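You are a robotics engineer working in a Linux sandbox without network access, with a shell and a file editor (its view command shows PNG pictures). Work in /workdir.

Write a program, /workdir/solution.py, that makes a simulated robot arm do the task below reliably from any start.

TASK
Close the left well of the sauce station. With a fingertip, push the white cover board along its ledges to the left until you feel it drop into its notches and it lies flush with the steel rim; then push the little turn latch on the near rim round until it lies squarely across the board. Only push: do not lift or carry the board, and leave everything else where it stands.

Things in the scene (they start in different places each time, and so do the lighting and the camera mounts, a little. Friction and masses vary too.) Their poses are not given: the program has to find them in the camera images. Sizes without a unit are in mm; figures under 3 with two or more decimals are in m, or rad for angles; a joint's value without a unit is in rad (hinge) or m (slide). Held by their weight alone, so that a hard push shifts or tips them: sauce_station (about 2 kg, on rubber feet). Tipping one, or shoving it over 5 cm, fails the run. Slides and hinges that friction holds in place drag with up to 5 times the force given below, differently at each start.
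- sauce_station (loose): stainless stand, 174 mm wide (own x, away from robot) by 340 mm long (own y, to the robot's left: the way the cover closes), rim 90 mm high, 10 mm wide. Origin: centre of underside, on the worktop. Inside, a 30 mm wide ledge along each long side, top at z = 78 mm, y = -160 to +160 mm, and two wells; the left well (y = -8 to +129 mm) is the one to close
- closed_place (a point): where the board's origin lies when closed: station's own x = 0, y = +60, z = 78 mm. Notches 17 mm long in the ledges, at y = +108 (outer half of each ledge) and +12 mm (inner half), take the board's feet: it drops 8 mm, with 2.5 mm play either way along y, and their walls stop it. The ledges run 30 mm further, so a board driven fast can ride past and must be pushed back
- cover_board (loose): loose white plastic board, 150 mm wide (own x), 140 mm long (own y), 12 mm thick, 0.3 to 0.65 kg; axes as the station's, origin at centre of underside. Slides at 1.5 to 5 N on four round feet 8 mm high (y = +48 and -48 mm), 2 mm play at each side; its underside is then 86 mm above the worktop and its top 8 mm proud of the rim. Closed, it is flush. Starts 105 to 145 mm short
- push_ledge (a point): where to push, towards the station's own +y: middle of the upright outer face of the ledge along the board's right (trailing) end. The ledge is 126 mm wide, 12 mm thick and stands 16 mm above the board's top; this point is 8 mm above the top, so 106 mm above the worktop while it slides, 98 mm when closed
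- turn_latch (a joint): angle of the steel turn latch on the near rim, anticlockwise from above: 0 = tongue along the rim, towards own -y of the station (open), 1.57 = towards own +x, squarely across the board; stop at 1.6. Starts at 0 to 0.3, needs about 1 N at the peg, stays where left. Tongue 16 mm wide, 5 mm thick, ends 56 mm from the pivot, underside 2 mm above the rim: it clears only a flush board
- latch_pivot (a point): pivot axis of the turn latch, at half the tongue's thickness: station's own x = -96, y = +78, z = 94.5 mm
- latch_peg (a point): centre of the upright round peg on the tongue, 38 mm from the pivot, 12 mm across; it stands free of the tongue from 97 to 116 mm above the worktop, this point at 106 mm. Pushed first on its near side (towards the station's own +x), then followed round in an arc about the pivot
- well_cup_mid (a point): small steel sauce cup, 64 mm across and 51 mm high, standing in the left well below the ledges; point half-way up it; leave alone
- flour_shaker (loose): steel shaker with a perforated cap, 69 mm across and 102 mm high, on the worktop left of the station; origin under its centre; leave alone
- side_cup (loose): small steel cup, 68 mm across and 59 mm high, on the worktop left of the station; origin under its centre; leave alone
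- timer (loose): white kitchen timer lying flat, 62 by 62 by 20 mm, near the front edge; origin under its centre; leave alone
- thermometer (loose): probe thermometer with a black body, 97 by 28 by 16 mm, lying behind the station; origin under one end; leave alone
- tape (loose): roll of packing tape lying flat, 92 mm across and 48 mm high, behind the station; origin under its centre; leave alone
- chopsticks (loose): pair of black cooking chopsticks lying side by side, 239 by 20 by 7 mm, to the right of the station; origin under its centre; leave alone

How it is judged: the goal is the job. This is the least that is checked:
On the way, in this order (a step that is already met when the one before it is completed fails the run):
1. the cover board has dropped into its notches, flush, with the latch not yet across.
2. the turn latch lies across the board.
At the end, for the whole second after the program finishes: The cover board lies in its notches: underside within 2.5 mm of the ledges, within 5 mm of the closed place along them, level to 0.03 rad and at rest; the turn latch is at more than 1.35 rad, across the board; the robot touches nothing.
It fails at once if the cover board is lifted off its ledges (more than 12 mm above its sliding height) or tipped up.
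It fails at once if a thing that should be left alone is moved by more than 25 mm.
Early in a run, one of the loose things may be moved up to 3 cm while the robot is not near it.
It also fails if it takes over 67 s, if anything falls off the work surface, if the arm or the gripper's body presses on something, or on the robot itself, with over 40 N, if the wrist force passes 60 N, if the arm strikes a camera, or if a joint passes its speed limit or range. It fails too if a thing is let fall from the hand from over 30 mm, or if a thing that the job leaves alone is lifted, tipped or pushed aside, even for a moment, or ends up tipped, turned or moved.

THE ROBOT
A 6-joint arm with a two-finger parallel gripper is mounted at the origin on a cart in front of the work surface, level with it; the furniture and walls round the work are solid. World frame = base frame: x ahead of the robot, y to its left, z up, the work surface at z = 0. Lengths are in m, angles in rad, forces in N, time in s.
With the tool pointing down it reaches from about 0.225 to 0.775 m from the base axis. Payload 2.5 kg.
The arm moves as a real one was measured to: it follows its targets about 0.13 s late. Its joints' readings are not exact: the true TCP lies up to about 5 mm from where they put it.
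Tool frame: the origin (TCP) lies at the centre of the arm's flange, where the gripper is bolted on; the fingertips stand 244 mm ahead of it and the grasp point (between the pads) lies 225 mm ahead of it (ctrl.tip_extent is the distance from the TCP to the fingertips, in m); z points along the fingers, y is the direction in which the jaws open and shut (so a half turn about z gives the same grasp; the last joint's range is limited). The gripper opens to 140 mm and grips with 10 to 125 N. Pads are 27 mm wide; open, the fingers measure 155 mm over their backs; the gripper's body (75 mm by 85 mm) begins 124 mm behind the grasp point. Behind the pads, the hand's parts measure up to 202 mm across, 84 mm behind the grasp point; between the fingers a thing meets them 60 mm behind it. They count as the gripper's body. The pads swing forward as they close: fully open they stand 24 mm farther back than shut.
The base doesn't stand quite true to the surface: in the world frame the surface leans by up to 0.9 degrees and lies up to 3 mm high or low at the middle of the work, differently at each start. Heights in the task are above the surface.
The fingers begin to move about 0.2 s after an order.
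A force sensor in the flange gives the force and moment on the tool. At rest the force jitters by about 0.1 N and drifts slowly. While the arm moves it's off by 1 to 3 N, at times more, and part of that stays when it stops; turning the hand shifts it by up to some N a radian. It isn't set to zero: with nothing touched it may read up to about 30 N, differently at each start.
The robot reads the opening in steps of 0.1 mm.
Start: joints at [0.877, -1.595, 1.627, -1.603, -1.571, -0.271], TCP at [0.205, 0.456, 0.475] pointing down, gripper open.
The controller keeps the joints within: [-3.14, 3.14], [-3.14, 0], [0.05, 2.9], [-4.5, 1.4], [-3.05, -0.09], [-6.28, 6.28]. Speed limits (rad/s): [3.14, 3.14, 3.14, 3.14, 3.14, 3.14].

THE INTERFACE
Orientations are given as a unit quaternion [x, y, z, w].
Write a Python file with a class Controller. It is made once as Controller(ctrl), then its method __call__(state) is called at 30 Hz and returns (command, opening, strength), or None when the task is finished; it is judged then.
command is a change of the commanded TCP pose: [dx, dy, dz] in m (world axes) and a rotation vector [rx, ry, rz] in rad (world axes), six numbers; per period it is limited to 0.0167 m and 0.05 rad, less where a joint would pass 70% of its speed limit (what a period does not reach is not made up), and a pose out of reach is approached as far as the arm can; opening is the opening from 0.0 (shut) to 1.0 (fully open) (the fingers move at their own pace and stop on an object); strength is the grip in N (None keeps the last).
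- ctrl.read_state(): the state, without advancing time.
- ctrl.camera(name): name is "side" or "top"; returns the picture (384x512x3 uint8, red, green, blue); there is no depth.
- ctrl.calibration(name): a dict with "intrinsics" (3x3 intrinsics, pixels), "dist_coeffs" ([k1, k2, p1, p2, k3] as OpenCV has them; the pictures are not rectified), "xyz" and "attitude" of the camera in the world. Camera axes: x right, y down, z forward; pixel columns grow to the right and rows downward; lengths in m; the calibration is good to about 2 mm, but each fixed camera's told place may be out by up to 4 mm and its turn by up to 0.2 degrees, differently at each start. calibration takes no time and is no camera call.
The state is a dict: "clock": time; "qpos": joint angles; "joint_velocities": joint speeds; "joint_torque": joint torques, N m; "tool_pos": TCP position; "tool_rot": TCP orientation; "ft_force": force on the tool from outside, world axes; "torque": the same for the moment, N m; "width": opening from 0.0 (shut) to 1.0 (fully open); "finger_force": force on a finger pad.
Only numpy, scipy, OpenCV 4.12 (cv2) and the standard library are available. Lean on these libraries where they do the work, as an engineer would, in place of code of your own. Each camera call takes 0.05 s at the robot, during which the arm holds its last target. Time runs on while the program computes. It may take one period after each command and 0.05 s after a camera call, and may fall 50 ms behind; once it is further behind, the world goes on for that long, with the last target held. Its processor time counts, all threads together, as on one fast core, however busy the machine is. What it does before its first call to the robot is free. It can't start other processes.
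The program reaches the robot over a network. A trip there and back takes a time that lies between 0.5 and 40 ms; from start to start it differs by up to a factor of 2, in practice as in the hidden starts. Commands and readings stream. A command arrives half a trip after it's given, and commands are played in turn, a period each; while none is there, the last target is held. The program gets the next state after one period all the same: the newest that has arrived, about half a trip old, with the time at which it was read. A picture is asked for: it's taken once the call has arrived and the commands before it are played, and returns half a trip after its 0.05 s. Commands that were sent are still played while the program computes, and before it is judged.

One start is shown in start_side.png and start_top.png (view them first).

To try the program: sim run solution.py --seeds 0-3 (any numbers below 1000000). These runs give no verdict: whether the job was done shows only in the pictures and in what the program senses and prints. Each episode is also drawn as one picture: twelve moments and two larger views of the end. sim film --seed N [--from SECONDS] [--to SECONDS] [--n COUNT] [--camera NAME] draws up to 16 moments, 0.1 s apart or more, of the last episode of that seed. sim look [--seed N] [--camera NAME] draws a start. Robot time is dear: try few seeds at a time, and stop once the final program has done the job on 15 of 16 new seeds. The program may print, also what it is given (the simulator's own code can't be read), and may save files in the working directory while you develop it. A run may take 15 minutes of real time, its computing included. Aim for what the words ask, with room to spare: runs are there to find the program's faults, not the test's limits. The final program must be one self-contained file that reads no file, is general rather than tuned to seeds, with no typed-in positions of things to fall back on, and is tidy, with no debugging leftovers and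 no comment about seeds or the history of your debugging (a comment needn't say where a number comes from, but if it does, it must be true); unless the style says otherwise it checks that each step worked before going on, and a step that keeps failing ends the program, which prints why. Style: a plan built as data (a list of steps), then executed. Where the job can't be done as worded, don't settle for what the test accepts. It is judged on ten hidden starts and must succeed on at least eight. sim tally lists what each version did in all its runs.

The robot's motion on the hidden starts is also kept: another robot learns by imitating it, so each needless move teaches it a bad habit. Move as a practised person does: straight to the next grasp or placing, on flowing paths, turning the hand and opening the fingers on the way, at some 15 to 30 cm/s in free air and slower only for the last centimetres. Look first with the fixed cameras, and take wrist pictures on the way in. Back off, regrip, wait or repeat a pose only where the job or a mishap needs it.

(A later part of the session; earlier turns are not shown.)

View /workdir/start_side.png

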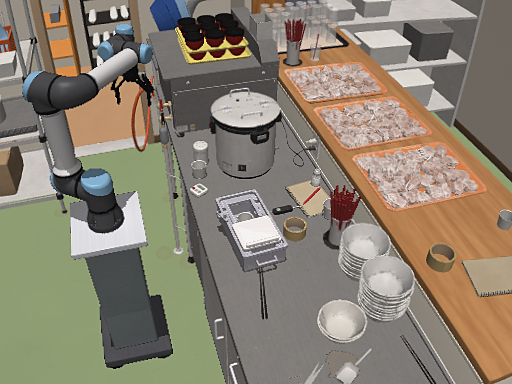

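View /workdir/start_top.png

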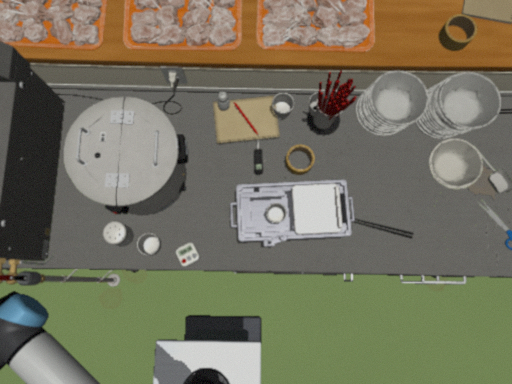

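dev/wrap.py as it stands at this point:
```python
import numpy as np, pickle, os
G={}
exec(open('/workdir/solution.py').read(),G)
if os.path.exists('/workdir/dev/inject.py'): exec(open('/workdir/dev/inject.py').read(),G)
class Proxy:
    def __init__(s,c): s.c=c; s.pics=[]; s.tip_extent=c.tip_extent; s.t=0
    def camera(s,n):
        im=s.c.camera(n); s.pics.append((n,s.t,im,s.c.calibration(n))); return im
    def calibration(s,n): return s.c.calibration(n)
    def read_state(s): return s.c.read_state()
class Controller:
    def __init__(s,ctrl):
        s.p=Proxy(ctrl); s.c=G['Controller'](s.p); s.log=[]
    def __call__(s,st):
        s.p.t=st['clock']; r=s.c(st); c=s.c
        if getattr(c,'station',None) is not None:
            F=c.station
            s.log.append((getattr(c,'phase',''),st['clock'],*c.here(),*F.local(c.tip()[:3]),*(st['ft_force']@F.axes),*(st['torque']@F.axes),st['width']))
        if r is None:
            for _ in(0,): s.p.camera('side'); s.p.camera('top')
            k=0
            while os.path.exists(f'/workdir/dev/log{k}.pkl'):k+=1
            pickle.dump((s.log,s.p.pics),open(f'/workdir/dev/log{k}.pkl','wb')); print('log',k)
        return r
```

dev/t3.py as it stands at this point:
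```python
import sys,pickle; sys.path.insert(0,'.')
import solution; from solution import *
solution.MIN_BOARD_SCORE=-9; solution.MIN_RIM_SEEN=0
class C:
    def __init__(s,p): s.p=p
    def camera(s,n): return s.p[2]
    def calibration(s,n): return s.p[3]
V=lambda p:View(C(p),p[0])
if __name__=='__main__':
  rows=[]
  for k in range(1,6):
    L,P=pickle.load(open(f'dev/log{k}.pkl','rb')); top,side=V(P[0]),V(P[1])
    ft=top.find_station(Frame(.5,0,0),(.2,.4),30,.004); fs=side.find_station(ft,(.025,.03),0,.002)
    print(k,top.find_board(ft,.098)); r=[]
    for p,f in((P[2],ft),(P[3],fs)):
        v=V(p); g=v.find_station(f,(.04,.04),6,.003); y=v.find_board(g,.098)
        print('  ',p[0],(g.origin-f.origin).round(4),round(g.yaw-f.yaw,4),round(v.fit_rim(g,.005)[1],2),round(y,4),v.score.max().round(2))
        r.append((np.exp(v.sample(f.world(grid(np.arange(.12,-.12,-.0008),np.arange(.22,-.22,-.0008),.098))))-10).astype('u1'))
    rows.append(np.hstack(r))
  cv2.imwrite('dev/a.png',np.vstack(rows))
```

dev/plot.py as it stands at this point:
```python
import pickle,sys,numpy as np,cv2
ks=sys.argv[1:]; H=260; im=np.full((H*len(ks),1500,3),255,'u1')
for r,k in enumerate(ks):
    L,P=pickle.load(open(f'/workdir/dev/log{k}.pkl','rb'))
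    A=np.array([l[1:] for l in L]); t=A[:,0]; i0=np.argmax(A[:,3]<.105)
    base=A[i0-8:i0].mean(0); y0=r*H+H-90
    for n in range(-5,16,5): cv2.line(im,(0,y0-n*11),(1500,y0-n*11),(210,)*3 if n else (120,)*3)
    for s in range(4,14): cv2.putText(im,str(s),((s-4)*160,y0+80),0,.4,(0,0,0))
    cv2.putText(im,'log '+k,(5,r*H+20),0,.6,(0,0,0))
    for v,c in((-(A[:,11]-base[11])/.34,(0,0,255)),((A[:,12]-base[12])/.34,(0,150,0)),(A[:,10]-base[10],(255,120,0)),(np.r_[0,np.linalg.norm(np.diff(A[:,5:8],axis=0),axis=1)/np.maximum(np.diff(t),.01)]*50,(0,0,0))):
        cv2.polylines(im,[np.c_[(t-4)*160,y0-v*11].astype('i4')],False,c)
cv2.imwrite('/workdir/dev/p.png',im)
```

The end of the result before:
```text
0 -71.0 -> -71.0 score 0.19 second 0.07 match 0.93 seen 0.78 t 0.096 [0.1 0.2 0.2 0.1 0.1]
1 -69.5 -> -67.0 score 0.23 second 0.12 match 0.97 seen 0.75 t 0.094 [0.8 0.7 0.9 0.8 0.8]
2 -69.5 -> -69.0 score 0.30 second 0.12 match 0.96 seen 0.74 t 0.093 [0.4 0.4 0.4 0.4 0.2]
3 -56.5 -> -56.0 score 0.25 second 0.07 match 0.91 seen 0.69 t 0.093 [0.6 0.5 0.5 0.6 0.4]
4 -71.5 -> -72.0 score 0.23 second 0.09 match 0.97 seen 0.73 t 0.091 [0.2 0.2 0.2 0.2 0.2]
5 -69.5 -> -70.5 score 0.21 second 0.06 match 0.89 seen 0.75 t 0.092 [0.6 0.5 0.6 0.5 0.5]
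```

```bash
cd /workdir; sed -i 's/t-4)\*160/t-3.5)*170/; s/(s-4)\*160/int((s-3.5)*170)/' dev/plot.py; sim run dev/wrap.py --seeds 1-3 | grep -v drawn;  sim run dev/wrap.py --seeds 5-6 | grep -v drawn; python3 dev/plot.py 6 7 8 9 10
```

View /workdir/dev/p.png

```text
seed 1: ran (13.04 s, 0.17 s of it while the program computed)
  peaks (forces smoothed over 0.04 s; joint_speed as a share of its limit): {'wrist_N': 6.88, 'joint_speed': 0.33}
  printed:
    DBG [ 0.5452 -0.1916  0.    ] 0.063 [ 0.005  -0.0104  0.    ] -0.0695
    DBG again [0.0003 0.0004 0.    ] 0.001 -0.07 0.96 0.3
    DBG wall True -0.0058 3.3
    DBG check [-0.0004 -0.0004  0.    ] 0.0015 0.37
    DBG stop True -0.0002
    Done: the cover lies in its notches and the latch is across it.
    log 6
seed 2: ran (12.85 s, 0.17 s of it while the program computed)
  peaks (forces smoothed over 0.04 s; joint_speed as a share of its limit): {'wrist_N': 7.4, 'joint_speed': 0.34}
  printed:
    DBG [ 0.5351 -0.2448  0.    ] -0.249 [-0.0023  0.0046  0.    ] -0.0565
    DBG again [0.0001 0.0005 0.    ] -0.001 -0.0565 0.97 0.25
    DBG wall True -0.0064 4.2
    DBG check [-0.0019  0.0016  0.    ] 0.002 0.26
    DBG stop True 0.0004
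    Done: the cover lies in its notches and the latch is across it.
    log 8
seed 3: ran (13.92 s, 0.16 s of it while the program computed)
  peaks (forces smoothed over 0.04 s; joint_speed as a share of its limit): {'wrist_N': 6.41, 'joint_speed': 0.33}
  printed:
    DBG [ 0.5226 -0.2562  0.    ] -0.069 [-0.0003 -0.0099  0.    ] -0.0695
    DBG again [-0.0003 -0.0009  0.    ] -0.001 -0.0665 0.97 0.23
    DBG wall True 0.0027 4.1
    DBG check [0.0001 0.0009 0.    ] 0.0015 0.41
    DBG stop True 0.0002
    Done: the cover lies in its notches and the latch is across it.
    log 7
3 run
seed 5: ran (13.28 s, 0.15 s of it while the program computed)
  peaks (forces smoothed over 0.04 s; joint_speed as a share of its limit): {'wrist_N': 8.41, 'joint_speed': 0.34}
  printed:
    DBG [ 0.5577 -0.2058  0.    ] -0.182 [-0.0013 -0.0006  0.    ] -0.0695
    DBG again [ 0.     -0.0004  0.    ] 0.0 -0.071 0.96 0.21
    DBG wall True -0.0033 3.2
    DBG check [0.    0.001 0.   ] 0.002 0.31
    DBG stop True -0.0
    Done: the cover lies in its notches and the latch is across it.
    log 9
seed 6: ran (13.22 s, 0.17 s of it while the program computed)
  peaks (forces smoothed over 0.04 s; joint_speed as a share of its limit): {'wrist_N': 7.32, 'joint_speed': 0.34}
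  printed:
    DBG [ 0.5511 -0.2427  0.    ] -0.144 [0.0044 0.0056 0.    ] -0.061
    DBG again [-0.     -0.0001  0.    ] -0.002 -0.061 0.97 0.22
    DBG wall True -0.0037 3.3
    DBG check [-0.0002  0.0003  0.    ] 0.002 0.36
    DBG stop True -0.0001
    Done: the cover lies in its notches and the latch is across it.
    log 10
2 run
```

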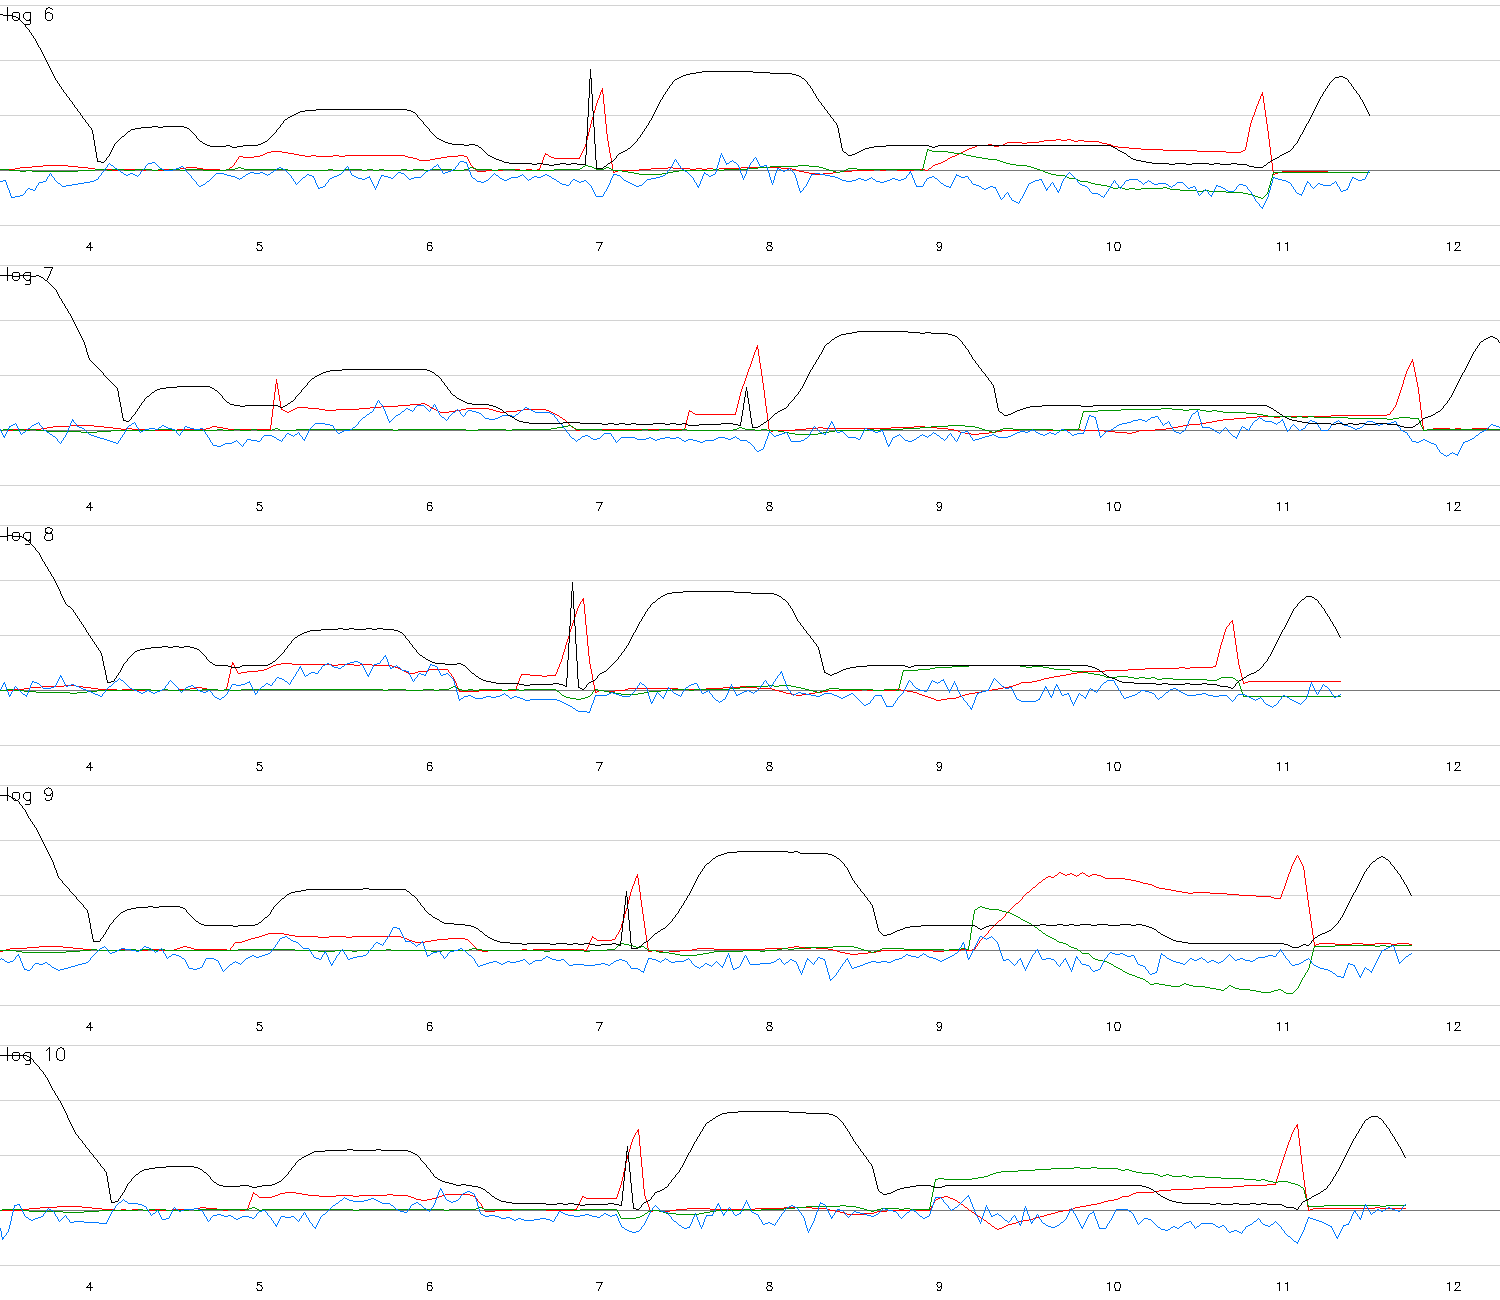

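```bash
cd /workdir; cat > dev/t5.py <<'E'
import sys; sys.path.insert(0,'dev')
from t3 import *
ims=[]
for k in sys.argv[1:]:
    L,P=pickle.load(open(f'dev/log{k}.pkl','rb')); top,side=V(P[0]),V(P[1])
    ft=top.find_rim(top.search_rim(Frame(.5,0,0),(.2,.4),30,.004)); fs=side.find_rim(side.search_rim(ft,(.025,.03),0,.002))
    f2=V(P[2]).find_rim(V(P[2]).track(top,ft)); 
    if np.linalg.norm(f2.origin-ft.origin)>.003: fs=fs.shifted(f2.origin-ft.origin,f2.yaw-ft.yaw); ft=f2
    g=V(P[-1]).find_rim(ft); v=V(P[-2]); h=v.find_rim(fs)
    A=np.array([l[1:] for l in L]); i=np.where(np.array([l[0] for l in L])=='turn_latch')[0][-1]
    d=A[i-8]-A[i+8]; fx,fy=-d[12]/.34,d[11]/.34
    print(k,'top',((g.origin-ft.origin)[:2]*1e3).round(1),round(g.yaw-ft.yaw,4),'side',((h.origin-fs.origin)[:2]*1e3).round(1),round(h.yaw-fs.yaw,4),'board %.1f'%(v.find_board(h,.09)*1e3),'peg offset %.1f'%(((d[13]+.007*fx)/fy)*1e3))
    im=(np.exp(v.sample(fs.world(grid(np.arange(.1,-.125,-.0006),np.arange(.18,-.045,-.0006),.095))))-10).clip(0,255).astype('u1')
    cv2.putText(im,k,(5,20),0,.6,255); ims.append(im)
while len(ims)%4: ims.append(ims[0]*0)
cv2.imwrite('dev/a.png',np.vstack([np.hstack(ims[i:i+4]) for i in range(0,len(ims),4)]))
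E
python3 dev/t5.py 4 6 7 8 9 10
```

View /workdir/dev/a.png

```text
Traceback (most recent call last):
  File "/workdir/dev/t5.py", line 10, in <module>
    A=np.array([l[1:] for l in L]); i=np.where(np.array([l[0] for l in L])=='turn_latch')[0][-1]
                                      ~~~~~~~~~~~~~~~~~~~~~~~~~~~~~~~~~~~~~~~~~~~~~~~~~~~~~~^^^^
IndexError: index -1 is out of bounds for axis 0 with size 0
```

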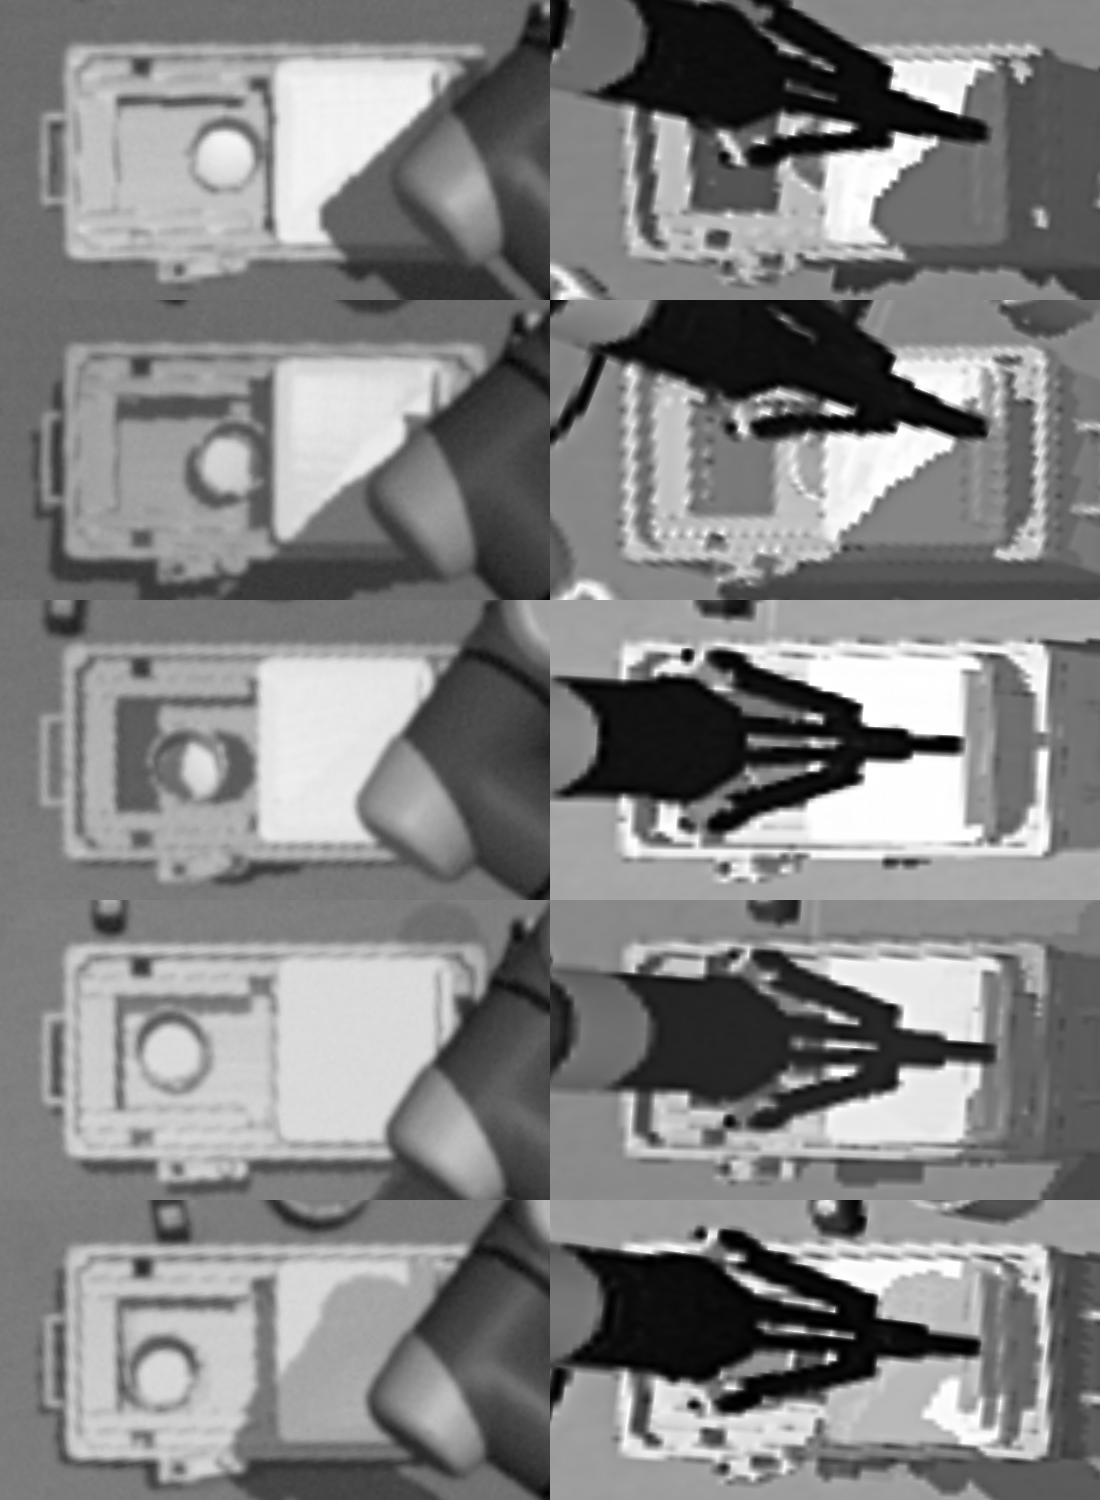

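```bash
cd /workdir; python3 dev/t5.py 6 7 8 9 10
```

View /workdir/dev/a.png

```text
6 top [-0.1  0.2] -0.0016 side [-0.   0.1] -0.0004 board 61.5 peg offset 1.1
7 top [0. 0.] -0.001 side [-0.   0.1] -0.0003 board 61.0 peg offset -1.2
8 top [0.1 0.2] -0.0007 side [0.4 2.9] -0.0034 board 73.0 peg offset -4.4
9 top [-0.   0.6] -0.0015 side [-0.1 -0.6] -0.0018 board 64.5 peg offset 0.1
10 top [ 0.1 -0.1] -0.002 side [-0.  0.] -0.0008 board 62.0 peg offset -8.7
```

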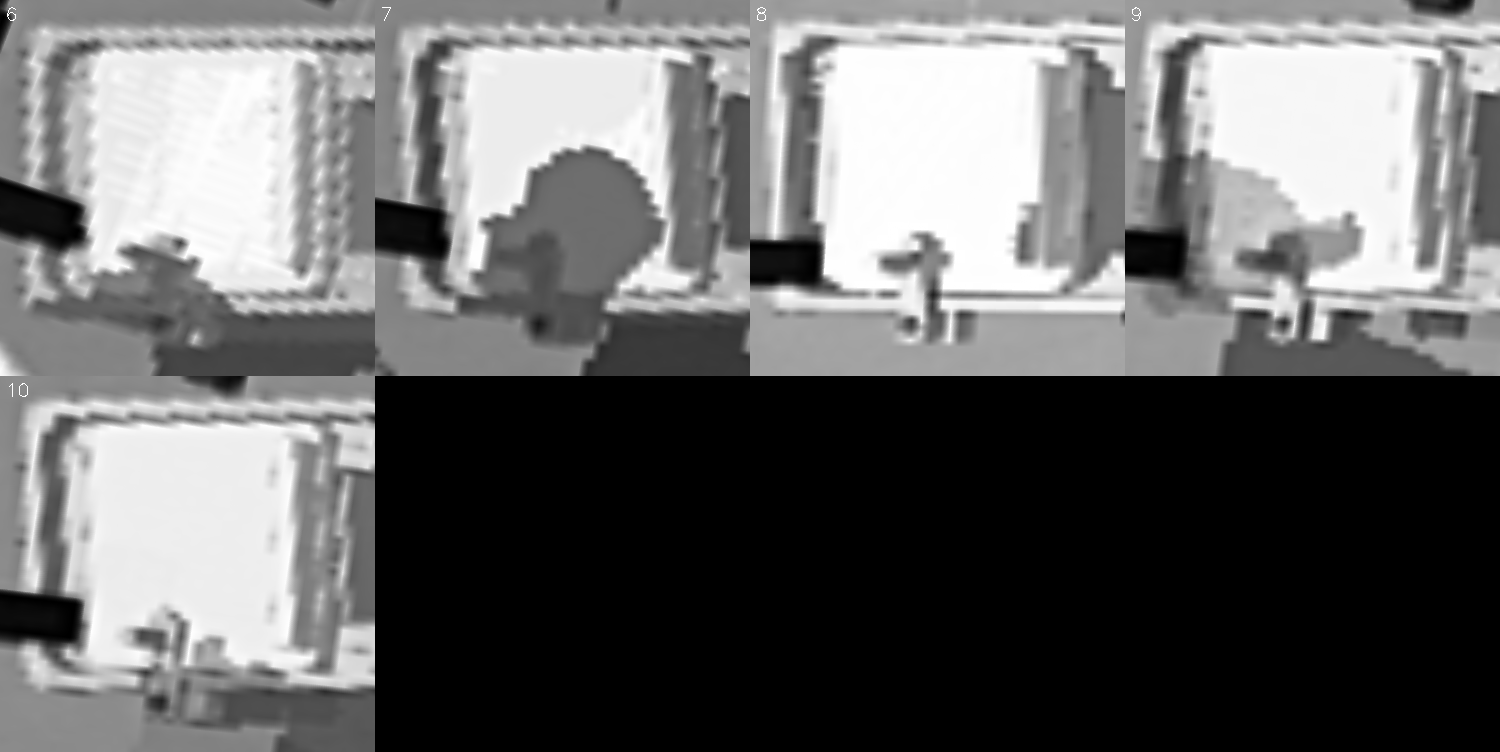

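```bash
cd /workdir; cat > dev/t6.py <<'E'
import sys; sys.path.insert(0,'dev')
from t3 import *
ks=sys.argv[1:]; im=np.full((170*len(ks),1520,3),255,'u1')
for r,k in enumerate(ks):
    L,P=pickle.load(open(f'dev/log{k}.pkl','rb')); top,side=V(P[0]),V(P[1])
    ft=top.find_rim(top.search_rim(Frame(.5,0,0),(.2,.4),30,.004)); fs=side.find_rim(side.search_rim(ft,(.025,.03),0,.002))
    for j,p in enumerate([p for p in P if p[0]=='side'][-2:]):
        v=V(p); f=v.find_rim(fs); v.find_board(f,.09)
        xs=np.linspace(-0.058,0.058,30); ys=np.arange(-0.095,0.0951,0.0005)
        def rise(shift,z):
            b,a=(v.sample(f.world(grid(xs,ys+shift+d,z))) for d in(-.002,.002)); return np.clip(a-b,-.25,.25).mean(0)
        for s,c in((v.score,(0,0,0)),(rise(-.07,.106),(255,0,0)),(-rise(.07,.09),(0,0,255))):
            cv2.polylines(im,[np.c_[np.arange(181)*4+760*j,r*170+110-s[200:]*250].astype('i4')],False,c)
        cv2.line(im,(115*4+760*j,r*170),(115*4+760*j,r*170+170),(0,200,0))
cv2.imwrite('dev/a.png',im)
E
python3 dev/t6.py 0 4 6 7 8 9 10
```

View /workdir/dev/a.png

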